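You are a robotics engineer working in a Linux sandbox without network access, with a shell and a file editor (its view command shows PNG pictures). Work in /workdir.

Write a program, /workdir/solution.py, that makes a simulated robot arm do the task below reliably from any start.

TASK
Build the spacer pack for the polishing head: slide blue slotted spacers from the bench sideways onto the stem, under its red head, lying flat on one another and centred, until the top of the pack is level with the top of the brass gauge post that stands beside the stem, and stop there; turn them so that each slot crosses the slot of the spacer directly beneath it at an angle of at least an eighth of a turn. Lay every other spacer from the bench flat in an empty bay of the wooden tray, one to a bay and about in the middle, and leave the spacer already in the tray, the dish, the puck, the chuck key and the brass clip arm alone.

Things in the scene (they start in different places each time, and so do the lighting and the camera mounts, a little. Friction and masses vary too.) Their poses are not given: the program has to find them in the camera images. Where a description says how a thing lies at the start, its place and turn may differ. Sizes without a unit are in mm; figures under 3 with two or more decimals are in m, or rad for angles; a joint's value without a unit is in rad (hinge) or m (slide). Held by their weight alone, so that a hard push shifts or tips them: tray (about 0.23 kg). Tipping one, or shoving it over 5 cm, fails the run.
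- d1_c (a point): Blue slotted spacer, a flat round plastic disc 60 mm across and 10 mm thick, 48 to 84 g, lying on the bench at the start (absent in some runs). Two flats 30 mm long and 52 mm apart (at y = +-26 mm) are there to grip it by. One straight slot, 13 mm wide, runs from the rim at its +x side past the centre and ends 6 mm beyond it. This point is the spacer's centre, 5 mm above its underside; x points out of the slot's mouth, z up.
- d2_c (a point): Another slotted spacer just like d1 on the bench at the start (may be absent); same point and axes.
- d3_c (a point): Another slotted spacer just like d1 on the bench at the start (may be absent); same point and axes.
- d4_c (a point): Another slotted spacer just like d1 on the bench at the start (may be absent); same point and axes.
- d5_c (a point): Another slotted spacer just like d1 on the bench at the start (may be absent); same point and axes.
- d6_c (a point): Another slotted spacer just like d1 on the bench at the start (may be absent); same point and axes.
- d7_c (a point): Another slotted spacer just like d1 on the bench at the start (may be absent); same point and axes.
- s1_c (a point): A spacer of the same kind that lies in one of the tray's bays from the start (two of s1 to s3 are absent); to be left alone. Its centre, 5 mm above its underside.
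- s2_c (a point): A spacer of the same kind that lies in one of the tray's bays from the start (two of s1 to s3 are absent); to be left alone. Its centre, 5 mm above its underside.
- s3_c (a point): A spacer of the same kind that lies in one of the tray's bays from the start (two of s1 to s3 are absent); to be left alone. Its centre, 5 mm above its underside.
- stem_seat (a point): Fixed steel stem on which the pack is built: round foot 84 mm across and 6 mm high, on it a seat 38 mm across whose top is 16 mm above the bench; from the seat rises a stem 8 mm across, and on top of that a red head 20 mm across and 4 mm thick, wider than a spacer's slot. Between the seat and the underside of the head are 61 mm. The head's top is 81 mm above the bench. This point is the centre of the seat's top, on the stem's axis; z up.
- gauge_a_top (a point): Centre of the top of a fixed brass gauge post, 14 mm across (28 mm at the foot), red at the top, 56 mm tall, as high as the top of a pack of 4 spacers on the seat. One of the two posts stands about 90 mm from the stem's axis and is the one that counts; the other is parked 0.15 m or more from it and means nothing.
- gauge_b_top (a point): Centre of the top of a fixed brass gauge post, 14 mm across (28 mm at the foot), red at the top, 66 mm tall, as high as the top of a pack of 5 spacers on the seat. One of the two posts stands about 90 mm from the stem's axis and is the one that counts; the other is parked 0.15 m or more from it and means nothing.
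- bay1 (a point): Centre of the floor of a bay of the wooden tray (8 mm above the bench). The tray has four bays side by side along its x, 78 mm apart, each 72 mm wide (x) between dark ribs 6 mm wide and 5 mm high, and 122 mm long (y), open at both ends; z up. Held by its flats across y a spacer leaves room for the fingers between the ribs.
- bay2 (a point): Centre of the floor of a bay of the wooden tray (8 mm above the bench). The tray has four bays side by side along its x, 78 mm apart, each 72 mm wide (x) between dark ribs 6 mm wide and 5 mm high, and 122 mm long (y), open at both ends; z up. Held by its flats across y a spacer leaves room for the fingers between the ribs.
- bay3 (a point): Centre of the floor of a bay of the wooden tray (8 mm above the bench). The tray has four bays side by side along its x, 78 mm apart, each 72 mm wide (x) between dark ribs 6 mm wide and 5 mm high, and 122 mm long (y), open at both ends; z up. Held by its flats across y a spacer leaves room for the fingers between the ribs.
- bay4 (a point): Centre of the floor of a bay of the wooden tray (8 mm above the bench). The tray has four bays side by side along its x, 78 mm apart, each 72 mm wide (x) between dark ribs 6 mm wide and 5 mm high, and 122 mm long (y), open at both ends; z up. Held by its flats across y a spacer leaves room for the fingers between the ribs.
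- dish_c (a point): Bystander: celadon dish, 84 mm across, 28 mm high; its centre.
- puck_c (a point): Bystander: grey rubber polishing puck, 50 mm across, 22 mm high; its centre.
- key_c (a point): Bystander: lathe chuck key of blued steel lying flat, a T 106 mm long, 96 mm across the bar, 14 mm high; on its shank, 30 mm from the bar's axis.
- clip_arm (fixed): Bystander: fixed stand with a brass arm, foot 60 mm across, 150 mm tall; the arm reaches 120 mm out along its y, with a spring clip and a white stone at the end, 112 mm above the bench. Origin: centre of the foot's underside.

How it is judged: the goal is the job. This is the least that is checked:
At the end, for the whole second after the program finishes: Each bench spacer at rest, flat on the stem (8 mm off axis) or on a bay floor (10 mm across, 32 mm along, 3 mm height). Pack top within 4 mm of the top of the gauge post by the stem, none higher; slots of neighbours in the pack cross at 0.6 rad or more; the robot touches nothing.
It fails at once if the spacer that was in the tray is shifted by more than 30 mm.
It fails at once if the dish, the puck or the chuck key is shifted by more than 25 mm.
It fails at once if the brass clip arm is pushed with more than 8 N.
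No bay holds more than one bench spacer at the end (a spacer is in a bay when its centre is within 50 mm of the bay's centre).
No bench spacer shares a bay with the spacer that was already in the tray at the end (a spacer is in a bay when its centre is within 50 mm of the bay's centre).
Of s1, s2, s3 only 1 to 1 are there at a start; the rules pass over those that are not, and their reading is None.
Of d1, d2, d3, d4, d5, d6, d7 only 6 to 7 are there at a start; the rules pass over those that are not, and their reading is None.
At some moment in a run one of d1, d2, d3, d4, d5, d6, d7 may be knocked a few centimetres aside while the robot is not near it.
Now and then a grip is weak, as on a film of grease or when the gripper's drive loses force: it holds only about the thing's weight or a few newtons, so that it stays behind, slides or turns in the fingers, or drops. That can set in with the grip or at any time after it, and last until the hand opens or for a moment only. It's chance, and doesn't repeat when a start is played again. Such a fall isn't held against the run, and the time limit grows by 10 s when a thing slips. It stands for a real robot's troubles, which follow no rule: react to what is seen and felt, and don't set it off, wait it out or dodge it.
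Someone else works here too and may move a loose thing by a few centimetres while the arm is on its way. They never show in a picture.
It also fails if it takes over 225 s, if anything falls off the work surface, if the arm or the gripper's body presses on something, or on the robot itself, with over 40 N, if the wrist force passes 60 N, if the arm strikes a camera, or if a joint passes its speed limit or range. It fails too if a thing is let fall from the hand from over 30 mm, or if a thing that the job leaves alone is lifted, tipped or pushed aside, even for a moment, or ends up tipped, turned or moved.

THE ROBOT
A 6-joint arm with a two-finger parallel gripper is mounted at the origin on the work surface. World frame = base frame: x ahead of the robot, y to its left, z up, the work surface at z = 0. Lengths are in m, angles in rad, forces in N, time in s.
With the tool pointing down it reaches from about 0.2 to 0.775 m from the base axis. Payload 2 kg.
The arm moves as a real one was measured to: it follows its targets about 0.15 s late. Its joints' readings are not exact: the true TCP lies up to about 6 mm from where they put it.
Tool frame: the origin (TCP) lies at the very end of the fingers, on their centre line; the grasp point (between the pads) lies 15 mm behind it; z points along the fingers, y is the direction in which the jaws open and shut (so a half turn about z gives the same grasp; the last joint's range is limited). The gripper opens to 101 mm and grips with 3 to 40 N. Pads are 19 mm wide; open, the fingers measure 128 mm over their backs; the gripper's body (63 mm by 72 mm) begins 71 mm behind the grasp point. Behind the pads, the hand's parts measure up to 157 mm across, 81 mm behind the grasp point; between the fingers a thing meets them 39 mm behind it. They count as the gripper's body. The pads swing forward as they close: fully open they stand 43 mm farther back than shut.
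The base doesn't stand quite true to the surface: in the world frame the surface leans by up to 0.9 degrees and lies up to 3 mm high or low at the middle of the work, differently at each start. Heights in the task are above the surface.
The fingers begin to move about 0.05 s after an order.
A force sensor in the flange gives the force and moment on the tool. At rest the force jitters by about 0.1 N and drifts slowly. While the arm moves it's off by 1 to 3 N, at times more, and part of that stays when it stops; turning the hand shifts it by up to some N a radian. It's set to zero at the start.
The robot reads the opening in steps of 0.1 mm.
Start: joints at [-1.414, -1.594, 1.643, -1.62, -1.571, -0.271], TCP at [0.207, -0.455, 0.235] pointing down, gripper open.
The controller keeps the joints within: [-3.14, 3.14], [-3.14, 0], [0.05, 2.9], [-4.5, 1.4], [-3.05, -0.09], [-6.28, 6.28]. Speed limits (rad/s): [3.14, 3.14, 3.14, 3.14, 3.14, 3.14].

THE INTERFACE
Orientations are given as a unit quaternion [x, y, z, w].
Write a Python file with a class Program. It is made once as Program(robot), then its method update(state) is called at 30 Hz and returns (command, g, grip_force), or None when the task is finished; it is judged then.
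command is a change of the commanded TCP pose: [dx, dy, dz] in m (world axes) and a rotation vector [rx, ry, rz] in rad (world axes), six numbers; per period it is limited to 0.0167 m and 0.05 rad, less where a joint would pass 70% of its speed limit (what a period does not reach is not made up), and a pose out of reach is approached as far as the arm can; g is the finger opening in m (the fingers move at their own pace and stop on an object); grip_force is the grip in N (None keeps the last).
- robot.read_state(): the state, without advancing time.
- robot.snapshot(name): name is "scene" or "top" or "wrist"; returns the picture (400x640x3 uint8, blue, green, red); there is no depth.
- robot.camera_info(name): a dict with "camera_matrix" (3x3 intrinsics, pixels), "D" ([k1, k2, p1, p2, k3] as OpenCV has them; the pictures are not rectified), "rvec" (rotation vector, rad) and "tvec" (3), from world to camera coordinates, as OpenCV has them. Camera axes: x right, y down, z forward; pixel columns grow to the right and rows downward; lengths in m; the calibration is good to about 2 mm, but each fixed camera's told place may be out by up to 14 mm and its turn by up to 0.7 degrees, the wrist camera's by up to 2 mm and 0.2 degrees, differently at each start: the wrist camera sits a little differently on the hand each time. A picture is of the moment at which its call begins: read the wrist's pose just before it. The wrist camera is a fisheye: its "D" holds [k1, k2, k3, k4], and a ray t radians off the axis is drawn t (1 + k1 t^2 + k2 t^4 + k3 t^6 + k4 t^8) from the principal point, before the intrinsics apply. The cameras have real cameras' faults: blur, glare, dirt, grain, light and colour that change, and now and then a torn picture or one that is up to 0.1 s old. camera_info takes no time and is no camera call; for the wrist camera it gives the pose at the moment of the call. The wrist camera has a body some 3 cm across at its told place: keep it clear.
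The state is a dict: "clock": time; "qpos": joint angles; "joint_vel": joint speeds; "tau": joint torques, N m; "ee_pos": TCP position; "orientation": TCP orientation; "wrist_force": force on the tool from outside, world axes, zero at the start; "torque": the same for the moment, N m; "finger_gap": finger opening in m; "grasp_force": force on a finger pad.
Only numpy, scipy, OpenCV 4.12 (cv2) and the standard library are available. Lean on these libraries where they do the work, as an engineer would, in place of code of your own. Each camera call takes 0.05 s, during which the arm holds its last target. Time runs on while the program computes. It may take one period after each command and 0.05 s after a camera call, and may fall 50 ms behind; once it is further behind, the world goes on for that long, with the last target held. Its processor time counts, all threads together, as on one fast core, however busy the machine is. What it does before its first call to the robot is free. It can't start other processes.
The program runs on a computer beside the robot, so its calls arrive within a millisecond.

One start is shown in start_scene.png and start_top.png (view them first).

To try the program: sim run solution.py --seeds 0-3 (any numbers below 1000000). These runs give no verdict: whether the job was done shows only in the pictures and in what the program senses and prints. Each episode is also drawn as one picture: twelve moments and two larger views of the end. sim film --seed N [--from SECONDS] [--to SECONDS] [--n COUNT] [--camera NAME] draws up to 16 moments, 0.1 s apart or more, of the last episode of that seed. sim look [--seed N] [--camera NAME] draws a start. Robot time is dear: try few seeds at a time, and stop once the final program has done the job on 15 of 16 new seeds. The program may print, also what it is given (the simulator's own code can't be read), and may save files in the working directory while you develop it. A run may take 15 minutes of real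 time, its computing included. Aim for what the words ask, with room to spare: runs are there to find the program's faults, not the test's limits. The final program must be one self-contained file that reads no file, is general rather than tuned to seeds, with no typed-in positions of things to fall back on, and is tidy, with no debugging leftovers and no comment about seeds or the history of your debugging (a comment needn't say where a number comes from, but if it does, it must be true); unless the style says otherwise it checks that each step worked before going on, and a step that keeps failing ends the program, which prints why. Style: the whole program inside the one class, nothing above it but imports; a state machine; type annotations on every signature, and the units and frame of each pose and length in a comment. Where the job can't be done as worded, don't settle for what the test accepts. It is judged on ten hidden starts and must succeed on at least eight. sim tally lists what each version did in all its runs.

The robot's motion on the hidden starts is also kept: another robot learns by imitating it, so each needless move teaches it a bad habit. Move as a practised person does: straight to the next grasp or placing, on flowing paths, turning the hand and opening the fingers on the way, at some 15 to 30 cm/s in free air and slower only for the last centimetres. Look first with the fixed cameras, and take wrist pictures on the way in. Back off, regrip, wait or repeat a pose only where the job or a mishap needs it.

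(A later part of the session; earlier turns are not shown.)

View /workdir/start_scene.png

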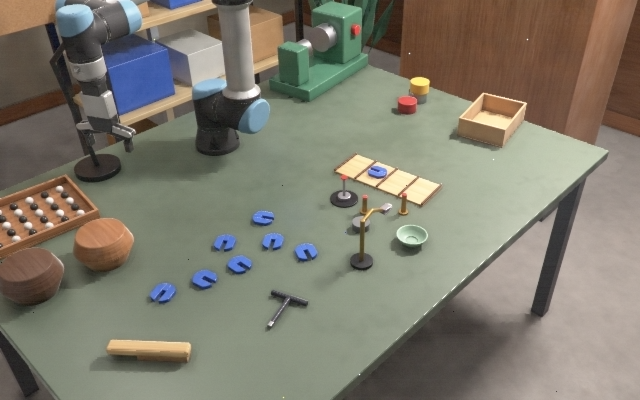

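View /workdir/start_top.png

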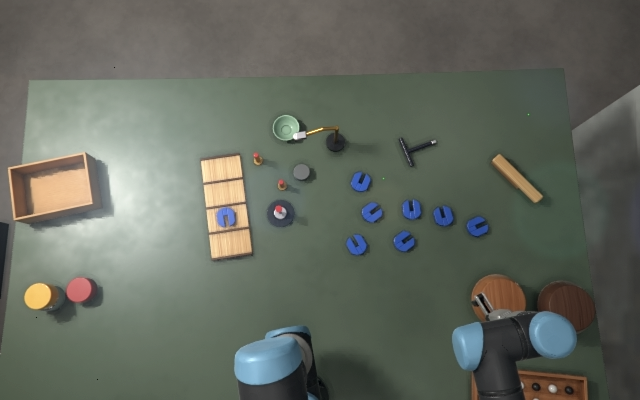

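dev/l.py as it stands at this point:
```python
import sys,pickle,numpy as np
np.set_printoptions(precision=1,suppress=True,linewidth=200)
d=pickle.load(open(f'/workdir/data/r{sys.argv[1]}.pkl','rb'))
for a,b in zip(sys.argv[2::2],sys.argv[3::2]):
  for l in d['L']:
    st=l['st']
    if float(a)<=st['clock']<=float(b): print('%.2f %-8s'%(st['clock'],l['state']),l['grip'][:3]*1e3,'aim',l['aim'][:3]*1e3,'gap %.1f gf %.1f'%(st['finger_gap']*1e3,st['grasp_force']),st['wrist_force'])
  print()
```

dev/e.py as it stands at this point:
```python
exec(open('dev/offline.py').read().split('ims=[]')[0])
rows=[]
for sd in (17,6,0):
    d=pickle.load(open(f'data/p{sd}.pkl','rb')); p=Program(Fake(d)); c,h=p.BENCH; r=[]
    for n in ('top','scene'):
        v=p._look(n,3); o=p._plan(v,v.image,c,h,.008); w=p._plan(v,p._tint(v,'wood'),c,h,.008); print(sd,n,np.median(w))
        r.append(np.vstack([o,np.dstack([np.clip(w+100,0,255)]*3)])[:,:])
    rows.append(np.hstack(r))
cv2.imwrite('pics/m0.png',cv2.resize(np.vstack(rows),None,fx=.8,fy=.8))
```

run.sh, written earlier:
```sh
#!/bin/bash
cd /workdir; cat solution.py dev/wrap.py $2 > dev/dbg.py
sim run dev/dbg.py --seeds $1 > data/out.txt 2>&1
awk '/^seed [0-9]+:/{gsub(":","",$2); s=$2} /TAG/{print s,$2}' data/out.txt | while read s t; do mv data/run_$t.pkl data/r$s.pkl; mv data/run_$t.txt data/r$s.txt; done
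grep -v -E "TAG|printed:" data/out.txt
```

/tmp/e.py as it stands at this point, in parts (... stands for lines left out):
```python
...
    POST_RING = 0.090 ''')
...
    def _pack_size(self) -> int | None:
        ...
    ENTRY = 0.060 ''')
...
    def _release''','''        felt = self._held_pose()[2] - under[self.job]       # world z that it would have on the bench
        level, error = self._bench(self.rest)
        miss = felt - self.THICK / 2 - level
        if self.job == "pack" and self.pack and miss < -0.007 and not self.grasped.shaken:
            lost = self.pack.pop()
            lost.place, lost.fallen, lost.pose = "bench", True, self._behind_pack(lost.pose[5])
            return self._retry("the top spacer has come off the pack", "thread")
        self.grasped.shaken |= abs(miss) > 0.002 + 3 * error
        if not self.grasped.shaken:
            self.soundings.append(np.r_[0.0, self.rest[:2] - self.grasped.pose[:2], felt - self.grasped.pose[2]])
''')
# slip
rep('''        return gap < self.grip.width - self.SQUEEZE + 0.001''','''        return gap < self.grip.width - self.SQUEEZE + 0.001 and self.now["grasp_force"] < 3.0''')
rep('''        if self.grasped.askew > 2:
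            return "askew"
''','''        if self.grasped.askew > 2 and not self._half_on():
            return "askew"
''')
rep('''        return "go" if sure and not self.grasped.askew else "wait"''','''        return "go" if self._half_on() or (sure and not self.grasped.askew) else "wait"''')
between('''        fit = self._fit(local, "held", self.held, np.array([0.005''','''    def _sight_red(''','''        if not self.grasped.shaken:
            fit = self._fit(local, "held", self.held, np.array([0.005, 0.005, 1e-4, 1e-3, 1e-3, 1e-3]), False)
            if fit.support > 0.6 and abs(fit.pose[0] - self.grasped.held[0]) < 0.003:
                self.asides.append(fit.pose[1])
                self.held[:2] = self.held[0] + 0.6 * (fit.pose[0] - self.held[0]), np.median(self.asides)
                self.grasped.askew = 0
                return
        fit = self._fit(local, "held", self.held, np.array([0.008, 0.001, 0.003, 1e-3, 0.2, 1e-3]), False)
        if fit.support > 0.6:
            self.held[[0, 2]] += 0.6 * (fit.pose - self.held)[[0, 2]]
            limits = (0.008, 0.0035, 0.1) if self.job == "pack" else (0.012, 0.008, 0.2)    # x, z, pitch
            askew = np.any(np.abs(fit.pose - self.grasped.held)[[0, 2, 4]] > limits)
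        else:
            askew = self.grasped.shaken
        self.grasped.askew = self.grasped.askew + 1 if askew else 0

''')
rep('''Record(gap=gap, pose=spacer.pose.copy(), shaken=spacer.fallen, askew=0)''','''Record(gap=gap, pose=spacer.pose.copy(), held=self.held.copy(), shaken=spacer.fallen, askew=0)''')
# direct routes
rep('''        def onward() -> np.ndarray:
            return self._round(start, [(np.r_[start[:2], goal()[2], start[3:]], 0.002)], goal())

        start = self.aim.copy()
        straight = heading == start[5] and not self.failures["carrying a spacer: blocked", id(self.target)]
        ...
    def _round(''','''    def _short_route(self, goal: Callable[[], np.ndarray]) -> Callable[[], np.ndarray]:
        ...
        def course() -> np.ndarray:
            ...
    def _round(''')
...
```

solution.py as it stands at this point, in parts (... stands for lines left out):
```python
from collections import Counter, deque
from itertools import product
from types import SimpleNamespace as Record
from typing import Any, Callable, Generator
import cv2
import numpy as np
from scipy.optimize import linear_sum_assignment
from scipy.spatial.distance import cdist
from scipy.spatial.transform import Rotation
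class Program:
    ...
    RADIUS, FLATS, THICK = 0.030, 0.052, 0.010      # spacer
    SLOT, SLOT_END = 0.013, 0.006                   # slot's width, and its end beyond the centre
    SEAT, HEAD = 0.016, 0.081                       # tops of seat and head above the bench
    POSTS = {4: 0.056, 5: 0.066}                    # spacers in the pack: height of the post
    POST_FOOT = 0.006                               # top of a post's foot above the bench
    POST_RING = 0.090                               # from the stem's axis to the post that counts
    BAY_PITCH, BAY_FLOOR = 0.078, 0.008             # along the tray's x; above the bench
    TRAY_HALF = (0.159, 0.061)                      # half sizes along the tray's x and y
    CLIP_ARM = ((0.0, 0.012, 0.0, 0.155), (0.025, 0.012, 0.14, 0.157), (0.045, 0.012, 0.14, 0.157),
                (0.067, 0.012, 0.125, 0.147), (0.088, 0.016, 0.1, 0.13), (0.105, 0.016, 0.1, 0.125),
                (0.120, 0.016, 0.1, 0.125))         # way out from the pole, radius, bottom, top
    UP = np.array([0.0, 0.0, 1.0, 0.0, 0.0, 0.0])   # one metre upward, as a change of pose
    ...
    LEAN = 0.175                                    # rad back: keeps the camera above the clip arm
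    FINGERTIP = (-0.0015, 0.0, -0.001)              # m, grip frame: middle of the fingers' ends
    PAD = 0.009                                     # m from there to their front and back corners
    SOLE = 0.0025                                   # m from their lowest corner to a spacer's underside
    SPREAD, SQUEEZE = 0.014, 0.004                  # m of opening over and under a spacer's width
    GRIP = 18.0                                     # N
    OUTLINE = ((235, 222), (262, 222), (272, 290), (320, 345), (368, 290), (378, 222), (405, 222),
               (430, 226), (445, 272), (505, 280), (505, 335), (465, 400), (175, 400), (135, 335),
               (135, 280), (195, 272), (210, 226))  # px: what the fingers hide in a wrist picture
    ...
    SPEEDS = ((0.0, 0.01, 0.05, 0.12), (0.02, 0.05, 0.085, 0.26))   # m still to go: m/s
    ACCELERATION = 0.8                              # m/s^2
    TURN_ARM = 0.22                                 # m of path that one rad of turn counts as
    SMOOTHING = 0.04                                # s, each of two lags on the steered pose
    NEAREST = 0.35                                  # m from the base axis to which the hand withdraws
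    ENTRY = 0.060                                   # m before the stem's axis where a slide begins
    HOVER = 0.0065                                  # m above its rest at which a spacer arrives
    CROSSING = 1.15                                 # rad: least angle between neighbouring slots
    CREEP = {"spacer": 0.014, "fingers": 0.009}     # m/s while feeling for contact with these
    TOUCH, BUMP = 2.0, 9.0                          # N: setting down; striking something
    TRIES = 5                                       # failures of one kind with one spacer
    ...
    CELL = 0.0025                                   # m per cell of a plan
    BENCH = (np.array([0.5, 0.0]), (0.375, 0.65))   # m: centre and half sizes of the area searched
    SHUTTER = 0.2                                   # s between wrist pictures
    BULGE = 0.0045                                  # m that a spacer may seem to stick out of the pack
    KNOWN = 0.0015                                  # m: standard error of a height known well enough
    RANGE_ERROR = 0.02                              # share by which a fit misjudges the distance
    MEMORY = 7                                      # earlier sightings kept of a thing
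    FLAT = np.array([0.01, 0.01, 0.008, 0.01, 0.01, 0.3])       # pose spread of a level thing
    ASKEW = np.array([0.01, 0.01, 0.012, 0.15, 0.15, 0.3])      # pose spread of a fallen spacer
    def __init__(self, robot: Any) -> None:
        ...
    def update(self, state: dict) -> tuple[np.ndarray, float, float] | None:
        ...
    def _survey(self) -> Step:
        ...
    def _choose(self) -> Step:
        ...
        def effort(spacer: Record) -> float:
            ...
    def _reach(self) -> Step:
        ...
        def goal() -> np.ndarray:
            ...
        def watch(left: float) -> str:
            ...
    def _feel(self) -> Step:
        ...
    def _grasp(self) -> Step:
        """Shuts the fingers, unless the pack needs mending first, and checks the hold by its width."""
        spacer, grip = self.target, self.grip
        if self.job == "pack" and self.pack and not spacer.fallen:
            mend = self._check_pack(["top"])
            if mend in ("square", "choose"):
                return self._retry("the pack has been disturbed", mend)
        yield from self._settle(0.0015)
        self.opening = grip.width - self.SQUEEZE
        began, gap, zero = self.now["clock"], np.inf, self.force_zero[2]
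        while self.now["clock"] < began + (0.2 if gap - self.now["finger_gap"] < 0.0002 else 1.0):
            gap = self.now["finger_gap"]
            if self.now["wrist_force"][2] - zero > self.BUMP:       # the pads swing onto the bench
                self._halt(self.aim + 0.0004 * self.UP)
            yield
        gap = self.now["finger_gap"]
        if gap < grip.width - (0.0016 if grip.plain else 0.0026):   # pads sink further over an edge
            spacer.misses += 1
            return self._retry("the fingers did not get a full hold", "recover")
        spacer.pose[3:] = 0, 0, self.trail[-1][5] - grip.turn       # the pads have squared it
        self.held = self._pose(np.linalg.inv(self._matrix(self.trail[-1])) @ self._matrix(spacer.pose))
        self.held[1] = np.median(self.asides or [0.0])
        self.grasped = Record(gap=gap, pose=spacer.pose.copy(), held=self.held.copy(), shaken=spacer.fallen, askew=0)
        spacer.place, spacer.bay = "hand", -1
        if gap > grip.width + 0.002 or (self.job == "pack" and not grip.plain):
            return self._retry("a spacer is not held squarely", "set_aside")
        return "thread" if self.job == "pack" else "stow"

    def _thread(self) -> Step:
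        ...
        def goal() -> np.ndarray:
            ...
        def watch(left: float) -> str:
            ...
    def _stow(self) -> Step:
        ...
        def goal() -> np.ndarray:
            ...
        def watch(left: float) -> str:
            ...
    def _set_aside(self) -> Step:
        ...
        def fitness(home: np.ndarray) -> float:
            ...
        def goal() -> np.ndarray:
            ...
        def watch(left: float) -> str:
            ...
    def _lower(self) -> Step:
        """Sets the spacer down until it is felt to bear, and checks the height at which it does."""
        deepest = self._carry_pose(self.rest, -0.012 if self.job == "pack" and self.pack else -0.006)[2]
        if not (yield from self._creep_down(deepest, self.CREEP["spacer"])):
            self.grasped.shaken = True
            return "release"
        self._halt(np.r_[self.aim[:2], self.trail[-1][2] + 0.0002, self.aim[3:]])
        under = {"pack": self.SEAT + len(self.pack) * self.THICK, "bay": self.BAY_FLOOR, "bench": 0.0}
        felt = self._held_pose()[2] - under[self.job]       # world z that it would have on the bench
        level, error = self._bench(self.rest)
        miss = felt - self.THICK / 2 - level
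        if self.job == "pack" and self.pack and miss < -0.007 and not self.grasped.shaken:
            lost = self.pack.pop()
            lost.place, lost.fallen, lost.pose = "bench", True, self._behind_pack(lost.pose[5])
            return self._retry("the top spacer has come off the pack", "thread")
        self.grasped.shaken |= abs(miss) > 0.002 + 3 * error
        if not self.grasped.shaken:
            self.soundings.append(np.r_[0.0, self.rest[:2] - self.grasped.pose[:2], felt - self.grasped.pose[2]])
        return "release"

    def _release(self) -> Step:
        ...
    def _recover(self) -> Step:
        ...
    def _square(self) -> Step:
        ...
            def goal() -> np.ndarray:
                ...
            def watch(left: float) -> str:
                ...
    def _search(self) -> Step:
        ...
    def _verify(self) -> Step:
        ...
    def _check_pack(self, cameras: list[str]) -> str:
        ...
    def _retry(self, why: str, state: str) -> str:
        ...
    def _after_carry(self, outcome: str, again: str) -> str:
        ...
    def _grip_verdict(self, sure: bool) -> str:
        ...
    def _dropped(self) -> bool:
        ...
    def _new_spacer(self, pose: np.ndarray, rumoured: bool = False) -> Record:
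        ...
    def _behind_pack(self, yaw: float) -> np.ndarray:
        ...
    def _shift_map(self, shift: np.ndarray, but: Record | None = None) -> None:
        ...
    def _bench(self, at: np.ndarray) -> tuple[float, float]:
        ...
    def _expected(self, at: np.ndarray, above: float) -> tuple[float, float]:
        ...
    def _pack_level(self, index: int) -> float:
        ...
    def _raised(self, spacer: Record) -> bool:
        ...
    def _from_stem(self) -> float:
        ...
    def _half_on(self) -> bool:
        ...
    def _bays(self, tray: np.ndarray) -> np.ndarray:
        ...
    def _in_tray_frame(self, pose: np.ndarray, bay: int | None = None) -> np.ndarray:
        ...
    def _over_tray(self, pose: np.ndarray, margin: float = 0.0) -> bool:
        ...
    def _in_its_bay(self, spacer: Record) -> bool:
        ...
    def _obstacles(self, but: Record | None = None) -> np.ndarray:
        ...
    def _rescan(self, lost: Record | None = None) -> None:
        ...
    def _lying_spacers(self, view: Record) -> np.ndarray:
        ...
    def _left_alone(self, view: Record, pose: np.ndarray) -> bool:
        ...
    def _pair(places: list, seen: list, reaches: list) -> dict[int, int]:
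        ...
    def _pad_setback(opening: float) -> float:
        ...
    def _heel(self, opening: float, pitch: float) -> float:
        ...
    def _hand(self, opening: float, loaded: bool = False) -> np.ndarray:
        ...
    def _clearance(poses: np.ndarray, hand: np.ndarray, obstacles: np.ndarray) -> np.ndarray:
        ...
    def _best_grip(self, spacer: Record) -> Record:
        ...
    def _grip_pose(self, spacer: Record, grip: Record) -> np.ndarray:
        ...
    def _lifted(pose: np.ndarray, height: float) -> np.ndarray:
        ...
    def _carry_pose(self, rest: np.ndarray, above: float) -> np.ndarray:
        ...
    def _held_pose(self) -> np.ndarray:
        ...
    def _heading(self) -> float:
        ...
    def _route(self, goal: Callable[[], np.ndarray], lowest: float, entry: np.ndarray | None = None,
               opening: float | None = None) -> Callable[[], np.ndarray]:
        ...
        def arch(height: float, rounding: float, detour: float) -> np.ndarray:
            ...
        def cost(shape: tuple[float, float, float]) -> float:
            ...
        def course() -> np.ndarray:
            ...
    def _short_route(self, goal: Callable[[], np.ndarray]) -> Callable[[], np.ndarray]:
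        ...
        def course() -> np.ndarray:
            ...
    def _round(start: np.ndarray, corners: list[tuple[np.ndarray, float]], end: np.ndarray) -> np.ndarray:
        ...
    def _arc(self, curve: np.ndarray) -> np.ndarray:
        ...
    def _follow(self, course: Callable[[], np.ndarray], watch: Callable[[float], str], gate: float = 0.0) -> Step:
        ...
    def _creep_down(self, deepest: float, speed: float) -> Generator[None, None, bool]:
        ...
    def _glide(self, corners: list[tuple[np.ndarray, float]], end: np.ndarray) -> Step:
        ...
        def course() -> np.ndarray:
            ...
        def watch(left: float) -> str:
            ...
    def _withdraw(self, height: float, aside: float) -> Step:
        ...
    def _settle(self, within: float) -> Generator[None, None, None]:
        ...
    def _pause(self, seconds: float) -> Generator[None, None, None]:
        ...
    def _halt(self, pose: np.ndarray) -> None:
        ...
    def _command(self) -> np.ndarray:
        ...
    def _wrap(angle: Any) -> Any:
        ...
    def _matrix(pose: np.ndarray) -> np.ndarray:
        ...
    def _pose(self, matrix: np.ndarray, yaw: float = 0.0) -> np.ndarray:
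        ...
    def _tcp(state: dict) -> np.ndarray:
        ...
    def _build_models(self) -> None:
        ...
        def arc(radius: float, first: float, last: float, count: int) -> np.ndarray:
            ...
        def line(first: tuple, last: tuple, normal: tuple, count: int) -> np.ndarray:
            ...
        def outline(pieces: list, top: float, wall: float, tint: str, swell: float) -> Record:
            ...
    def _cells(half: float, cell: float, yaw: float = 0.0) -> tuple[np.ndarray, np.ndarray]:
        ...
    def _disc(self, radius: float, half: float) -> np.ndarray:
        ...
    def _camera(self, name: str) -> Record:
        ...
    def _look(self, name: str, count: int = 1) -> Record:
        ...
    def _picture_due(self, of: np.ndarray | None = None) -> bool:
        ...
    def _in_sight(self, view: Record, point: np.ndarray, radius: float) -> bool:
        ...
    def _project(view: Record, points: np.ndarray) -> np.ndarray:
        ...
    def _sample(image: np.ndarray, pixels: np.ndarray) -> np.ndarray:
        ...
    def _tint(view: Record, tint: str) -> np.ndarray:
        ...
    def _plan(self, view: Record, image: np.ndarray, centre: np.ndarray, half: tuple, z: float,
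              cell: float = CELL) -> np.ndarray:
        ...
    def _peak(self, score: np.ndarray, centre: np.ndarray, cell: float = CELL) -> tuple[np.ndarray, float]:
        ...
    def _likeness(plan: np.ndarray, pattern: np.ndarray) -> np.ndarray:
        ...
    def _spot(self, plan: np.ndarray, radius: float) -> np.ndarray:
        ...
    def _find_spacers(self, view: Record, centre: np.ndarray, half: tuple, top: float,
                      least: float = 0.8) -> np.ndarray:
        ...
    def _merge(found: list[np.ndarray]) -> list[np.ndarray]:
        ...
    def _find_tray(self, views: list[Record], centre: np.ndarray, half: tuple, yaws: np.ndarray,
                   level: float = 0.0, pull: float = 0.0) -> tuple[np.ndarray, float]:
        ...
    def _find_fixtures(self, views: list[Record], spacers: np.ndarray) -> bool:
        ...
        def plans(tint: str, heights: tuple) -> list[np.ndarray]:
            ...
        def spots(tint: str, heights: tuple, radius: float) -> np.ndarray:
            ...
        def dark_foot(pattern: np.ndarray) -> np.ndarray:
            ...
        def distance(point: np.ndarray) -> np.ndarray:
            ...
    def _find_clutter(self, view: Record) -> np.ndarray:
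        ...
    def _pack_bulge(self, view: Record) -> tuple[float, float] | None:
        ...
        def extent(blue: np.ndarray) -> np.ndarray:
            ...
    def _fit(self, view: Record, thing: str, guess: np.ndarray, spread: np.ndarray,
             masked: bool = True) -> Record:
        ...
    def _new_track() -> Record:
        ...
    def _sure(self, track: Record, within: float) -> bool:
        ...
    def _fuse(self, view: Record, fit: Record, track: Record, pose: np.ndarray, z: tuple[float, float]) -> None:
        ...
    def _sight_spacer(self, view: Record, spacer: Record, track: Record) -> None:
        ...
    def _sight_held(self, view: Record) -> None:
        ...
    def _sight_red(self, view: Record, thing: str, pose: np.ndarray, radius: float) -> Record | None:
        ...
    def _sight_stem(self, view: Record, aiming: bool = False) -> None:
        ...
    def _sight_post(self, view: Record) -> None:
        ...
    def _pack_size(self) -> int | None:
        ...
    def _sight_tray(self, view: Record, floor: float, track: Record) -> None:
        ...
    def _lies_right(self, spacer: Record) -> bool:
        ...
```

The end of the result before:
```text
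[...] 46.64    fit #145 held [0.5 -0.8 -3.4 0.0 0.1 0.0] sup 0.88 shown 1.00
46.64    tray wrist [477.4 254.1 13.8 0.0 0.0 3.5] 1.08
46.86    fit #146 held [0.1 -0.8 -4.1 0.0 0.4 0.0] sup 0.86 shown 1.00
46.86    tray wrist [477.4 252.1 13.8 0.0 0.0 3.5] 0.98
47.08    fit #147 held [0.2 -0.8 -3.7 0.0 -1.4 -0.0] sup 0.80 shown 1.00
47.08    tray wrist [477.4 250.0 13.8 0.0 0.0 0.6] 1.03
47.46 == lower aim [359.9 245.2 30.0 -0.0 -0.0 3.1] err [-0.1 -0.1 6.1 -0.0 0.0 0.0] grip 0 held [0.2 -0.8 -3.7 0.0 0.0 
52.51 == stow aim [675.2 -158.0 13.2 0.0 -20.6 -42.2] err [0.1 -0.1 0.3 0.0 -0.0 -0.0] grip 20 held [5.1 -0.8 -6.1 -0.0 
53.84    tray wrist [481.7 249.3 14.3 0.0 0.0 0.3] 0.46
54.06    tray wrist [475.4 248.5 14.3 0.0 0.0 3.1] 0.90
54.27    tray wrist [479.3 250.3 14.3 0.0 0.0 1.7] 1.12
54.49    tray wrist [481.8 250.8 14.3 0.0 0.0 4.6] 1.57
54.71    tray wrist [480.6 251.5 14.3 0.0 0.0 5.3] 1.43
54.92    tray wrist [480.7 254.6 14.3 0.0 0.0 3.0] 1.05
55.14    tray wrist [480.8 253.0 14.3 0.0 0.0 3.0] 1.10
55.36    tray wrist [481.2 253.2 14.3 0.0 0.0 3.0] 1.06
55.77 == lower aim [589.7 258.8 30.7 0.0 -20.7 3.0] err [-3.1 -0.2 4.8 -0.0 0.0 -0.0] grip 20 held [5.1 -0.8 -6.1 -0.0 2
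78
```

```bash
cd /workdir && python3 dev/l.py 113 43.4 47.5 | awk 'NR%3==0' | cut -c1-110 | head -40
```

```text
43.49 stow     [ 431.3 -427.1    8.5] aim [ 431.2 -426.9   10.8] gap 51.3 gf 18.6 [-3.5  0.8  3.8]
43.59 stow     [ 431.2 -426.9    8.7] aim [ 431.2 -426.9   21.5] gap 51.3 gf 18.3 [-3.4  0.2 -1.5]
43.69 stow     [ 431.1 -426.7   11.7] aim [ 431.  -425.3   40.1] gap 51.3 gf 18.3 [-3.5  0.5 -2. ]
43.79 stow     [ 431.  -426.4   20.6] aim [ 429.5 -411.2   60.4] gap 51.3 gf 18.3 [-3.2  0.4 -2.1]
43.89 stow     [ 430.7 -423.3   36. ] aim [ 427.  -387.6   70.3] gap 51.3 gf 18.3 [-2.5 -1.3 -1.1]
43.99 stow     [ 429.6 -412.1   52.7] aim [ 424.2 -362.1   72.9] gap 51.3 gf 18.3 [-2.5 -0.8 -0.3]
44.09 stow     [ 427.8 -392.9   64.5] aim [ 421.4 -336.3   73.1] gap 51.3 gf 18.3 [-3.1 -0.7 -0.2]
44.19 stow     [ 425.3 -369.5   70.3] aim [ 418.7 -310.6   73.1] gap 51.3 gf 18.3 [-3.8 -0.4 -1. ]
44.29 stow     [ 422.7 -344.3   72.4] aim [ 415.9 -284.9   73.1] gap 51.3 gf 18.3 [-3.9  0.1 -0.8]
44.39 stow     [ 419.9 -318.7   73.1] aim [ 413.1 -259.1   73.1] gap 51.3 gf 18.3 [-2.8 -0.4 -1. ]
44.49 stow     [ 417.2 -293.    73.3] aim [ 410.4 -233.4   73.1] gap 51.3 gf 18.3 [-3.6  0.1  0.1]
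44.59 stow     [ 414.4 -267.3   73.3] aim [ 407.6 -207.7   73.1] gap 51.3 gf 18.3 [-2.  -0.9 -1.4]
44.69 stow     [ 411.7 -241.5   73.3] aim [ 404.8 -181.9   73.1] gap 51.3 gf 18.3 [-2.2  0.4 -0.7]
44.79 stow     [ 408.9 -215.8   73.3] aim [ 402.  -156.2   73.1] gap 51.3 gf 18.3 [-3.6 -0.4 -1.5]
44.89 stow     [ 406.2 -190.    73.3] aim [ 399.3 -130.5   73.1] gap 51.6 gf 8.7 [-3.3 -1.3 -0.9]
44.99 stow     [ 403.4 -164.3   73.3] aim [ 396.5 -104.7   73.1] gap 50.8 gf 25.3 [-4.2  0.  -0.7]
45.09 stow     [ 400.7 -138.5   73.2] aim [393.7 -79.   73.1] gap 50.8 gf 25.3 [-3.8 -0.3 -1.1]
45.19 stow     [ 397.9 -112.8   73.2] aim [391.  -53.3  73.1] gap 50.8 gf 25.3 [-3.8  0.4 -1.6]
45.29 stow     [395.2 -87.1  73.2] aim [388.2 -27.5  73.1] gap 50.8 gf 25.3 [-2.4  0.4 -1.6]
45.39 stow     [392.5 -61.3  73.2] aim [385.4  -1.8  73.1] gap 50.8 gf 25.3 [-2.6 -0.7 -0.4]
45.49 stow     [389.7 -35.6  73.1] aim [382.6  23.9  73.1] gap 50.8 gf 25.3 [-2.5 -0.5 -1.8]
45.64 stow     [385.7   1.7  73.1] aim [378.5  53.8  73.1] gap 50.8 gf 25.3 [-3.5  1.7 -1.5]
45.74 stow     [383.3  21.5  73.1] aim [375.7  79.5  73.1] gap 50.8 gf 25.3 [-3.8 -1.5 -1.1]
45.89 stow     [378.9  55.9  73. ] aim [371.9 114.3  73.1] gap 50.8 gf 25.3 [-4.5 -0.9 -0.9]
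45.99 stow     [376.5  77.9  73. ] aim [369.1 140.   73.1] gap 50.8 gf 25.3 [-3.2 -1.  -1.3]
46.14 stow     [372.5 112.8  73.1] aim [365.8 175.4  73. ] gap 50.8 gf 25.3 [-4.4 -2.  -0.9]
46.29 stow     [368.8 151.8  73.1] aim [363.5 200.5  71.8] gap 50.8 gf 25.3 [-4.   1.3 -1.4]
46.39 stow     [366.6 171.7  72.8] aim [362.2 212.9  70.1] gap 50.8 gf 25.3 [-5.1 -0.7 -1.5]
46.54 stow     [363.8 198.5  71.4] aim [360.9 226.8  66.9] gap 50.8 gf 25.3 [-3.6  0.5 -0.7]
46.64 stow     [362.5 211.5  69.8] aim [360.1 233.9  63.6] gap 50.8 gf 25.3 [-4.1 -0.2 -0.7]
46.79 stow     [361.  225.5  66.6] aim [359.6 242.7  57.3] gap 50.8 gf 25.3 [-3.9 -1.3 -0.3]
46.94 stow     [360.1 237.1  61. ] aim [359.9 244.8  49.6] gap 50.8 gf 25.3 [-3.8  0.6 -1.1]
47.04 stow     [359.9 241.1  57. ] aim [359.9 244.8  44. ] gap 50.8 gf 25.3 [-3.3 -0.2 -0.6]
47.19 stow     [359.7 244.   49.1] aim [359.9 245.2  37.1] gap 50.8 gf 25.3 [-4.2 -0.8 -0.3]
47.29 stow     [359.9 244.7  44. ] aim [359.9 245.2  33.4] gap 50.8 gf 25.3 [-4.1 -0.5 -0.4]
47.39 stow     [359.8 245.   38.9] aim [359.9 245.2  30.7] gap 50.8 gf 25.3 [-3.3  0.  -0.7]
47.49 lower    [359.9 245.1  34.9] aim [359.9 245.2  29.1] gap 50.8 gf 25.3 [-3.8  0.2 -0.9]
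```

```bash
cd /workdir && cat > /tmp/e.py <<'EOF'
exec(open('dev/ed.py').read())
rep('''            limits = (0.008, 0.0035, 0.1) if self.job == "pack" else (0.012, 0.008, 0.2)    # x, z, pitch
            askew = np.any(np.abs(fit.pose - self.grasped.held)[[0, 2, 4]] > limits)
''','''            askew = np.any(np.abs(fit.pose - self.grasped.held)[[0, 2, 4]] > (0.01, 0.007, 0.17))
''')
rep('''        if self.grasped.askew > 2 and not self._half_on():
            return "askew"
        return "go" if self._half_on() or (sure and not self.grasped.askew) else "wait"''',
'''        if self._half_on():
            return "go"
        by_its_edge = self.now["finger_gap"] < self.grasped.gap - 0.0012 and self.now["grasp_force"] > self.GRIP / 2
        if self.grasped.askew > 2 or (by_its_edge and self.job == "pack"):
            return "askew"
        return "go" if sure and not self.grasped.askew else "wait"''')
rep('''        spacer.pose[3:] = 0, 0, self.trail[-1][5] - grip.turn ''','''        spacer.pose[3:] = 0, 0, self.trail[-1][5] - grip.turn ''')
rep('shaken=spacer.fallen, askew=0)','shaken=self._raised(spacer), askew=0)')
rep('''        under = {"pack": self.SEAT''','''        yield from self._settle(0.001)
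        under = {"pack": self.SEAT''')
save()
EOF
python3 /tmp/e.py
cat > dev/inj.py <<'EOF'

_Dbg=Program
class Program(_Dbg):
    """fault injection, chosen by file dev/inj.txt"""
    def __init__(s,robot):
        s.plan=eval(open('/workdir/dev/inj.txt').read()); s.force_open=-1; s.extra=np.zeros(6); s.count=Counter(); s.was=None
        super().__init__(robot)
    def _lies_right(s,sp):
        r=super()._lies_right(sp)
        if getattr(s,'blind',False): s.blind=False; sp.pose[:2]=s.stem[:2]; return True
        return r
    def _carry_pose(s,rest,above):
        p=super()._carry_pose(rest,above)
        for f in s.plan:
            if f[0]=='short' and s.job=='pack' and len(s.pack)==f[1] and not s.count[f]:
                p[:2]-=f[2]*np.array([np.cos(rest[5]),np.sin(rest[5])])
        return p
    def update(s,st):
        r=super().update(st)
        if r is None: return r
        for f in s.plan:
            if s.count[f]: continue
            if f[0]=='short' and s.cur=='release' and len(s.pack)==f[1]: s.count[f]=1; s.blind=f[3]; print('INJECT',f,st['clock'])
            if f[0]=='drop' and s.cur=='thread' and len(s.pack)==f[1] and np.linalg.norm(s.trail[-1][:2]-s.stem[:2])<f[2] and s.trail[-1][2]<s._pack_level(len(s.pack))+0.012:
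                s.count[f]=1; s.force_open=st['clock']+0.2; print('INJECT',f,st['clock'])
            if f[0]=='tray' and s.cur=='stow' and s.trail[-1][2]<0.036 and s._over_tray(s.trail[-1],0.05) and sum(x.place=='bay' for x in s.spacers)==f[1]:
                s.count[f]=1; s.force_open=st['clock']+0.2; print('INJECT',f,st['clock'])
        if st['clock']<s.force_open: return r[0],0.056,r[2]
        return r
    def _bays(s,tray):
        b=super()._bays(tray)
        for f in s.plan:
            if f[0]=='tray' and s.cur=='stow' and not s.count[f] and sum(x.place=='bay' for x in s.spacers)==f[1]:
                b=b+np.array(f[2:4])@s._matrix(tray)[:2,:2].T
        return b
EOF
echo "[('drop',0,0.045),('short',1,0.016,True),('drop',2,0.05),('tray',0,0.022,0.0)]" > dev/inj.txt; dev/run.sh 2 dev/inj.py
```

```text
seed 2: ran (77.19 s, 0.59 s of it while the program computed)
  peaks (forces smoothed over 0.04 s; joint_speed as a share of its limit): {'wrist_N': 14.36, 'joint_speed': 0.5}; upsets: ['d1 was moved 19 mm at 2.1 s', 'd7 knocked at 44.1 s']
    INJECT ('drop', 0, 0.045) 8.1
    a spacer lies 0.019 m from where it was
    8.6 s: a spacer did not come to lie right
    11.2 s: reaching for a spacer: not seen clearly
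    a spacer lies 0.019 m from where it was
    19.4 s: the fingers did not get a full hold
    INJECT ('short', 1, 0.016, True) 36.7
    39.4 s: reaching for a spacer: not seen clearly
    44.5 s: the pack has been disturbed
    52.2 s: the pack has been disturbed
    59.9 s: the pack has been disturbed
    67.6 s: the pack has been disturbed
    giving up after 5 tries: the pack has been disturbed
    post [65.6 65.8 66.5 66.5 66.6 64.2 65.2 64.8 65.5 65.2 64.3 63.3 63.6] 5
    soundings [1. 1. 0. 1. 0.] res [ 0.2 -0.3  0.   0.1  0.1] pack yaw [67. -2.] off [2.1 0.1]
seed 2 drawn, picture: /workdir/pics/film_45_2.png
1 run
```

```bash
cd /workdir && awk '$1>7.5 && $1<53' data/r2.txt | grep -vE "fused|post|foot|held \[.*sup" | cut -c1-140 | awk '!/head/ || NR%4==0' | head -150
```

```text
8.35    fit #23 head [402.7 180.0 82.2 -0.0 0.0 0.0] sup 1.00 shown 1.00
8.47 == release aim [393.7 181.8 32.5 -0.0 -0.0 -6.9] err [-10.8 1.2 -0.5 -0.0 0.0 -0.0] grip 0 held [0.6 -0.8 -0.2 0.0 0.0 0.0] gap 48.1 gf
8.63    fit #26 spacer [373.9 182.6 22.0 -0.0 0.0 -9.9] sup 0.23 shown 0.82
8.63    fit #27 spacer [383.2 180.9 21.9 0.0 -0.0 -10.7] sup 0.19 shown 0.81
8.63 LIES False pack off 19.9 [383.4 182.1 22.8 0.0 0.0 -6.9]
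8.63 RETRY a spacer did not come to lie right recover
8.63 ->  recover
8.63 == recover aim [393.7 181.8 32.5 -0.0 -0.0 -6.9] err [-3.2 0.3 -0.2 -0.0 -0.0 -0.0] grip 0 held None gap 61.5 gf 0.0 grasped {'shaken':
9.03 == choose aim [393.7 181.8 32.5 -0.0 -0.0 -6.9] err [-0.1 -0.0 0.0 0.0 -0.0 -0.0] grip 0 held None gap 66.0 gf 0.0 grasped {'shaken': T
9.03 == reach aim [393.7 181.8 32.5 -0.0 -0.0 -6.9] err [-0.1 -0.0 0.0 0.0 -0.0 -0.0] grip 0 held None gap 66.0 gf 0.0 grasped {'shaken': Tr
9.03    fit #30 spacer [376.1 181.3 13.4 -2.7 14.6 0.7] sup 0.32 shown 0.67
9.35    fit #31 head [402.8 180.0 82.7 -0.0 0.0 0.0] sup 1.00 shown 1.00
9.35    fit #31 spacer [372.0 183.7 -1.3 -11.7 10.6 -9.5] sup 0.36 shown 0.69
9.57    fit #32 spacer [373.8 182.9 5.9 -7.4 13.1 -6.1] sup 0.31 shown 0.82
9.78    fit #33 head [402.7 179.9 82.5 -0.0 0.0 -0.0] sup 1.00 shown 1.00
9.78    fit #33 spacer [377.1 181.8 11.6 -5.4 12.9 -7.9] sup 0.26 shown 0.82
10.00    fit #34 spacer [374.6 182.8 3.7 -4.1 9.7 -4.7] sup 0.25 shown 0.81
10.22    fit #35 head [402.8 179.9 82.5 -0.0 0.0 0.0] sup 1.00 shown 1.00
10.22    fit #35 spacer [375.7 182.3 9.8 -22.9 35.3 -11.5] sup 0.34 shown 0.80
10.43    fit #36 spacer [377.3 181.4 14.3 -14.8 8.7 -11.9] sup 0.29 shown 0.82
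10.65    fit #37 head [402.8 179.9 82.5 -0.0 0.0 -0.0] sup 1.00 shown 1.00
10.65    fit #37 spacer [379.1 181.3 21.9 -15.6 11.5 -7.5] sup 0.26 shown 0.80
10.87    fit #38 spacer [375.5 182.1 8.7 -3.8 12.4 -7.9] sup 0.26 shown 0.80
11.08    fit #39 head [402.8 179.9 82.5 -0.0 0.0 0.0] sup 1.00 shown 1.00
11.08    fit #39 spacer [373.2 182.4 14.6 -6.4 8.9 -7.6] sup 0.19 shown 0.80
11.17 RETRY reaching for a spacer: not seen clearly search
11.17 ->  search
11.17 == search aim [383.6 182.1 47.8 -0.0 -0.0 -6.9] err [0.0 -0.0 0.0 0.0 -0.0 -0.0] grip 0 held None gap 66.0 gf 0.0 grasped {'shaken': T
13.00 == choose aim [316.2 150.1 180.0 -0.0 -0.0 -6.9] err [2.3 1.1 0.1 0.0 -0.0 -0.0] grip 0 held None gap 66.0 gf 0.0 grasped {'shaken': T
13.00 == reach aim [316.2 150.1 180.0 -0.0 -0.0 -6.9] err [2.3 1.1 0.1 0.0 -0.0 -0.0] grip 0 held None gap 66.0 gf 0.0 grasped {'shaken': Tr
13.22    fit #43 head [403.6 179.2 82.4 -0.0 -0.0 -0.0] sup 1.00 shown 1.00
13.22    fit #43 spacer [360.3 184.1 17.0 5.0 -15.6 -14.0] sup 0.98 shown 1.00
13.43    fit #44 spacer [360.2 184.4 15.8 5.6 -14.2 -13.5] sup 0.99 shown 1.00
13.65    fit #45 head [403.6 179.3 82.2 -0.0 0.0 0.0] sup 1.00 shown 1.00
13.65    fit #45 spacer [360.3 184.5 16.3 4.4 -15.1 -13.0] sup 0.94 shown 1.00
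13.87    fit #46 spacer [360.2 184.9 15.6 5.3 -14.3 -12.9] sup 0.99 shown 1.00
14.08    fit #47 head [403.0 179.7 82.3 -0.0 0.0 0.0] sup 1.00 shown 1.00
14.08    fit #47 spacer [360.1 185.1 16.6 6.3 -16.2 -13.2] sup 0.95 shown 1.00
14.30    fit #48 spacer [360.1 185.1 16.3 6.2 -16.0 -12.9] sup 0.94 shown 0.99
14.52    fit #49 head [402.9 179.8 82.3 -0.0 0.0 0.0] sup 1.00 shown 1.00
14.52    fit #49 spacer [359.9 185.3 16.2 6.5 -16.5 -13.1] sup 0.90 shown 0.98
14.73    fit #50 spacer [359.9 185.3 16.2 6.9 -17.0 -12.9] sup 0.89 shown 0.98
14.95    fit #51 head [403.0 179.9 82.4 0.0 0.0 0.0] sup 1.00 shown 1.00
14.95    fit #51 spacer [360.1 185.3 16.4 6.4 -17.2 -12.9] sup 0.90 shown 0.98
15.17    fit #52 spacer [360.0 185.3 16.8 6.8 -17.3 -13.1] sup 0.90 shown 0.98
15.38    fit #53 head [403.0 179.9 82.3 0.0 0.0 0.0] sup 1.00 shown 1.00
15.38    fit #53 spacer [360.0 185.3 16.4 6.4 -16.5 -13.1] sup 0.90 shown 0.98
15.60    fit #54 spacer [359.7 185.4 15.4 6.7 -16.7 -12.8] sup 0.89 shown 0.98
15.82    fit #55 head [403.0 179.9 82.4 -0.0 0.0 0.0] sup 1.00 shown 1.00
15.82    fit #55 spacer [359.9 185.3 16.5 7.0 -16.9 -12.5] sup 0.90 shown 0.96
16.03    fit #56 spacer [359.7 185.4 15.4 6.1 -16.5 -13.0] sup 0.91 shown 0.94
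16.25    fit #57 head [403.0 179.9 82.4 -0.0 0.0 0.0] sup 1.00 shown 1.00
16.25    fit #57 spacer [359.9 185.3 16.3 6.9 -17.0 -12.9] sup 0.90 shown 0.91
16.47    fit #58 spacer [360.0 185.3 16.3 6.9 -17.2 -12.3] sup 0.91 shown 0.91
16.68    fit #59 head [403.0 179.9 82.3 0.0 0.0 -0.0] sup 1.00 shown 1.00
16.68    fit #59 spacer [359.9 185.4 15.8 6.3 -16.5 -13.0] sup 0.90 shown 0.91
17.17 == feel aim [353.1 186.9 19.2 0.0 -0.0 -12.8] err [-0.0 -0.0 1.7 0.0 -0.0 0.0] grip 9 held None gap 66.0 gf 0.0 grasped {'shaken': Tru
18.87 == grasp aim [353.1 186.9 18.2 0.0 -0.0 -12.8] err [-0.0 -0.0 -12.2 -0.0 0.0 -0.0] grip 9 held None gap 66.0 gf 0.0 grasped {'shaken':
19.43 RETRY the fingers did not get a full hold recover
19.43 ->  recover
19.43 == recover aim [353.1 186.9 18.2 0.0 -0.0 -12.8] err [0.2 0.1 0.1 0.0 -0.0 0.0] grip 9 held None gap 50.3 gf 17.0 grasped {'shaken': T
19.83 == choose aim [353.1 186.9 18.2 0.0 -0.0 -12.8] err [-0.0 -0.0 -0.0 0.0 -0.0 -0.0] grip 9 held None gap 66.0 gf 0.0 grasped {'shaken':
19.83 == reach aim [353.1 186.9 18.2 0.0 -0.0 -12.8] err [-0.0 -0.0 -0.0 0.0 -0.0 -0.0] grip 9 held None gap 66.0 gf 0.0 grasped {'shaken': 
20.83    fit #62 spacer [432.1 -97.8 8.0 0.3 -0.3 59.5] sup 0.62 shown 0.86
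20.83    fit #62 spacer [432.4 -94.3 11.7 0.1 0.1 242.1] sup 0.53 shown 0.78
20.83    fit #62 spacer [432.3 -96.7 9.2 -0.1 -0.4 60.0] sup 0.77 shown 0.86
21.05    fit #63 spacer [431.9 -96.4 9.2 0.2 -0.4 59.6] sup 0.75 shown 1.00
21.27    fit #64 spacer [437.1 -104.8 5.3 0.0 -0.2 63.4] sup 0.71 shown 0.91
21.95    fit #65 spacer [431.9 -98.4 5.3 -0.2 0.0 59.6] sup 0.97 shown 0.87
22.17    fit #66 spacer [432.0 -98.4 5.6 -0.1 -0.1 60.0] sup 0.99 shown 0.95
22.38    fit #67 spacer [432.0 -98.4 5.6 -0.2 0.1 60.4] sup 0.99 shown 1.00
22.60    fit #68 spacer [432.0 -98.4 3.5 -0.1 -0.0 60.4] sup 0.98 shown 0.96
22.95 == feel aim [431.9 -98.5 4.8 0.0 -0.0 60.2] err [-0.1 0.2 5.3 0.0 -0.0 -0.1] grip 0 held None gap 66.0 gf 0.0 grasped {'shaken': True,
23.95 == grasp aim [431.9 -98.5 5.2 0.0 -0.0 60.2] err [-0.0 0.2 -7.6 -0.0 -0.0 -0.1] grip 0 held None gap 66.0 gf 3.7 grasped {'shaken': Tr
24.42 == thread aim [431.9 -98.5 5.2 0.0 -0.0 60.2] err [0.1 0.1 0.1 -0.0 0.0 -0.1] grip 0 held [-0.2 -0.8 -0.2 0.0 -0.0 -0.0] gap 51.3 gf 1
26.08    fit #73 head [405.0 181.3 82.4 0.0 -0.0 0.0] sup 1.00 shown 1.00
26.95    fit #77 head [404.2 180.5 84.1 -0.0 0.0 0.0] sup 1.00 shown 1.00
27.37 == lower aim [403.6 181.1 34.0 -0.0 0.0 67.0] err [-2.1 -4.7 -0.0 0.0 0.0 -0.1] grip 0 held [-0.2 -0.9 -0.2 0.0 -0.0 -0.0] gap 51.3 gf
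28.27 == release aim [403.6 181.1 24.4 -0.0 0.0 67.0] err [-0.0 0.2 -0.2 -0.0 -0.0 -0.1] grip 0 held [-0.2 -0.9 -0.2 0.0 -0.0 -0.0] gap 51.3
28.43    fit #80 spacer [405.0 181.2 25.1 -0.0 0.0 66.7] sup 0.84 shown 0.86
28.43 LIES True pack off 0.9 [405.0 181.2 23.9 0.0 0.0 67.0]
28.43 == choose aim [403.6 181.1 24.4 -0.0 0.0 67.0] err [-0.1 0.2 -0.5 0.0 0.0 -0.1] grip 0 held None gap 64.7 gf 0.0 grasped {'shaken': np
28.43 == reach aim [403.6 181.1 24.4 -0.0 0.0 67.0] err [-0.1 0.2 -0.5 0.0 0.0 -0.1] grip 0 held None gap 64.7 gf 0.0 grasped {'shaken': np.
29.45    fit #81 spacer [625.7 -25.2 9.4 -0.0 -0.0 11.8] sup 0.63 shown 0.74
29.45    fit #81 spacer [625.3 -24.9 10.3 0.1 0.2 191.3] sup 0.43 shown 0.74
29.45    fit #81 spacer [626.2 -25.7 9.2 -0.0 -0.1 13.1] sup 0.63 shown 0.74
29.67    fit #82 spacer [627.1 -26.2 8.2 0.2 -0.0 11.1] sup 0.64 shown 1.00
29.67    fit #82 spacer [626.6 -25.9 9.1 0.0 0.2 191.4] sup 0.52 shown 0.93
29.67    fit #82 spacer [627.4 -26.5 7.7 0.0 0.1 11.5] sup 0.64 shown 1.00
29.88    fit #83 spacer [627.5 -25.8 7.8 0.3 -0.4 12.2] sup 0.75 shown 1.00
30.10    fit #84 spacer [627.0 -24.7 8.6 -0.0 -0.5 11.9] sup 0.89 shown 1.00
30.32    fit #85 spacer [626.8 -24.2 9.1 0.4 -0.1 12.3] sup 0.96 shown 1.00
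30.53    fit #86 spacer [626.7 -23.8 9.4 0.1 0.1 12.9] sup 1.00 shown 1.00
30.75    fit #87 spacer [626.3 -23.8 7.5 0.1 -0.1 13.0] sup 1.00 shown 1.00
30.97    fit #88 spacer [626.3 -23.7 7.3 -0.1 -0.1 13.0] sup 1.00 shown 1.00
31.18    fit #89 spacer [626.3 -23.5 7.5 0.1 -0.1 12.9] sup 0.98 shown 0.96
31.47 == feel aim [626.3 -23.8 7.6 0.0 -0.0 12.7] err [-0.1 0.2 6.2 0.0 0.0 -0.1] grip 0 held None gap 66.0 gf 0.0 grasped {'shaken': np.Fal
32.53 == grasp aim [626.3 -23.8 7.5 0.0 -0.0 12.7] err [-0.0 0.2 -7.6 -0.0 -0.0 -0.1] grip 0 held None gap 66.0 gf 1.7 grasped {'shaken': np
32.53 BULGE #90 top 1 67 -1.9
33.05 == thread aim [626.3 -23.8 7.5 0.0 -0.0 12.7] err [0.1 0.2 0.2 -0.0 -0.0 -0.1] grip 0 held [-0.2 -0.9 -0.2 0.0 0.0 0.0] gap 51.2 gf 19
34.60    fit #94 head [402.9 180.1 81.5 0.0 0.0 0.0] sup 0.69 shown 1.00
35.47    fit #98 head [403.7 179.7 83.7 0.0 0.0 -0.0] sup 1.00 shown 1.00
36.07 == lower aim [387.3 181.0 40.8 -0.0 -0.0 -1.7] err [-6.2 0.4 -0.1 -0.0 0.0 -0.1] grip 0 held [0.3 -0.8 -0.2 0.0 0.0 0.0] gap 51.2 gf 1
36.70 == release aim [387.3 181.0 34.9 -0.0 -0.0 -1.7] err [-0.1 0.2 -0.2 0.0 0.0 -0.1] grip 0 held [0.3 -0.8 -0.2 0.0 0.0 0.0] gap 51.2 gf 
36.87    fit #102 spacer [387.5 180.3 35.0 0.0 -0.0 -1.7] sup 0.66 shown 0.87
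36.87    fit #103 spacer [387.6 180.3 34.9 0.0 -0.0 -1.9] sup 0.68 shown 0.87
36.87 LIES False pack off 16.0 [387.6 180.3 34.2 0.0 0.0 -1.8]
36.87 == choose aim [387.3 181.0 34.9 -0.0 -0.0 -1.7] err [-0.1 0.2 -0.5 -0.0 0.0 -0.1] grip 0 held None gap 64.7 gf 0.0 grasped {'shaken': 
36.87 == reach aim [387.3 181.0 34.9 -0.0 -0.0 -1.7] err [-0.1 0.2 -0.5 -0.0 0.0 -0.1] grip 0 held None gap 64.7 gf 0.0 grasped {'shaken': n
37.13    fit #104 spacer [364.4 185.9 23.9 0.8 -2.5 -15.0] sup 0.33 shown 0.49
37.35    fit #105 spacer [359.0 185.3 14.7 0.0 -2.4 -10.4] sup 0.54 shown 0.84
37.57    fit #106 spacer [358.5 185.8 16.4 -0.2 3.7 -10.8] sup 0.53 shown 0.89
37.78    fit #107 spacer [358.3 185.7 13.4 -1.2 -0.1 -9.2] sup 0.51 shown 0.92
38.00    fit #108 spacer [360.8 185.1 18.8 0.8 -0.8 -8.7] sup 0.45 shown 0.86
38.22    fit #109 spacer [361.0 185.1 19.4 1.4 1.2 -8.1] sup 0.49 shown 0.85
38.43    fit #110 spacer [361.5 185.0 20.5 1.5 0.4 -8.2] sup 0.47 shown 0.85
38.65    fit #111 spacer [362.1 184.8 21.1 1.7 2.3 -7.5] sup 0.50 shown 0.85
38.87    fit #112 spacer [361.6 185.0 20.6 2.5 0.8 -7.7] sup 0.49 shown 0.85
39.08    fit #113 spacer [363.1 184.3 23.7 3.7 0.5 -7.0] sup 0.49 shown 0.84
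39.30    fit #114 spacer [362.0 184.8 21.6 1.8 0.3 -8.0] sup 0.47 shown 0.85
39.38 RETRY reaching for a spacer: not seen clearly search
39.38 ->  search
39.38 == search aim [361.1 186.2 41.2 -0.0 -0.0 -12.8] err [-0.1 0.2 -0.0 -0.0 0.0 -0.1] grip 0 held None gap 66.0 gf 0.0 grasped {'shaken':
41.18 == choose aim [311.1 160.4 180.0 -0.0 -0.0 -12.8] err [2.0 1.3 0.0 0.0 -0.0 -0.1] grip 0 held None gap 66.0 gf 0.0 grasped {'shaken': 
41.18 == reach aim [311.1 160.4 180.0 -0.0 -0.0 -12.8] err [2.0 1.3 0.0 0.0 -0.0 -0.1] grip 0 held None gap 66.0 gf 0.0 grasped {'shaken': n
42.27    fit #118 spacer [502.5 -238.9 12.8 -0.5 0.1 14.8] sup 0.73 shown 0.87
42.48    fit #119 spacer [503.0 -241.6 10.0 0.3 0.3 14.3] sup 0.72 shown 1.00
42.70    fit #120 spacer [503.3 -243.7 7.5 0.1 -0.5 15.1] sup 0.74 shown 1.00
42.92    fit #121 spacer [503.3 -244.0 6.6 0.2 -0.3 14.6] sup 0.74 shown 1.00
43.13    fit #122 spacer [503.4 -243.8 6.2 -0.0 -0.3 14.2] sup 0.82 shown 1.00
43.35    fit #123 spacer [503.4 -243.6 6.1 0.2 -0.1 14.2] sup 0.95 shown 0.91
43.57    fit #124 spacer [503.2 -243.7 4.8 0.1 0.1 15.4] sup 1.00 shown 0.94
43.78    fit #125 spacer [503.2 -243.6 4.6 -0.0 -0.1 15.5] sup 0.99 shown 0.96
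44.00    fit #126 spacer [503.3 -243.4 4.2 0.1 -0.2 15.6] sup 0.99 shown 1.00
44.22    fit #127 spacer [503.4 -243.4 2.2 -0.1 -0.5 15.2] sup 1.00 shown 0.96
44.50 == grasp aim [503.3 -243.6 4.4 0.0 -0.0 15.0] err [-0.1 0.2 6.3 0.0 0.0 -0.1] grip 0 held None gap 66.0 gf 0.0 grasped {'shaken': np.F
44.50 BULGE #128 top 2 -2 28.1
44.50 BULGE #129 top 2 -2 24.9
44.50 RETRY the pack has been disturbed square
44.50 ->  square
44.50 == square aim [503.3 -243.6 4.4 0.0 -0.0 15.0] err [-0.1 0.2 6.3 0.0 0.0 -0.1] grip 0 held None gap 66.0 gf 0.0 grasped {'shaken': np.
46.72    fit #131 head [403.3 178.8 84.9 -0.0 0.0 0.0] sup 1.00 shown 1.00
47.58    fit #135 head [403.9 179.6 83.8 0.0 -0.0 0.0] sup 1.00 shown 1.00
48.97 == choose aim [351.5 181.3 40.4 0.0 0.0 -1.8] err [5.1 0.1 -0.0 -0.0 0.0 -0.1] grip 0 held None gap -0.0 gf 0.0 grasped {'shaken': np.
48.97 == reach aim [351.5 181.3 40.4 0.0 0.0 -1.8] err [5.1 0.1 -0.0 -0.0 0.0 -0.1] grip 0 held None gap -0.0 gf 0.0 grasped {'shaken': np.F
50.30    fit #138 spacer [503.0 -239.4 10.9 -0.2 0.1 13.6] sup 0.64 shown 0.78
50.30    fit #138 spacer [502.9 -240.7 9.6 0.2 0.3 201.9] sup 0.45 shown 0.76
50.30    fit #138 spacer [503.0 -240.4 9.6 -0.1 -0.0 13.3] sup 0.60 shown 0.76
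50.52    fit #139 spacer [503.3 -242.5 8.0 -0.3 -0.6 14.8] sup 0.69 shown 1.00
50.73    fit #140 spacer [503.3 -243.5 6.6 0.0 -0.5 13.9] sup 0.74 shown 1.00
```

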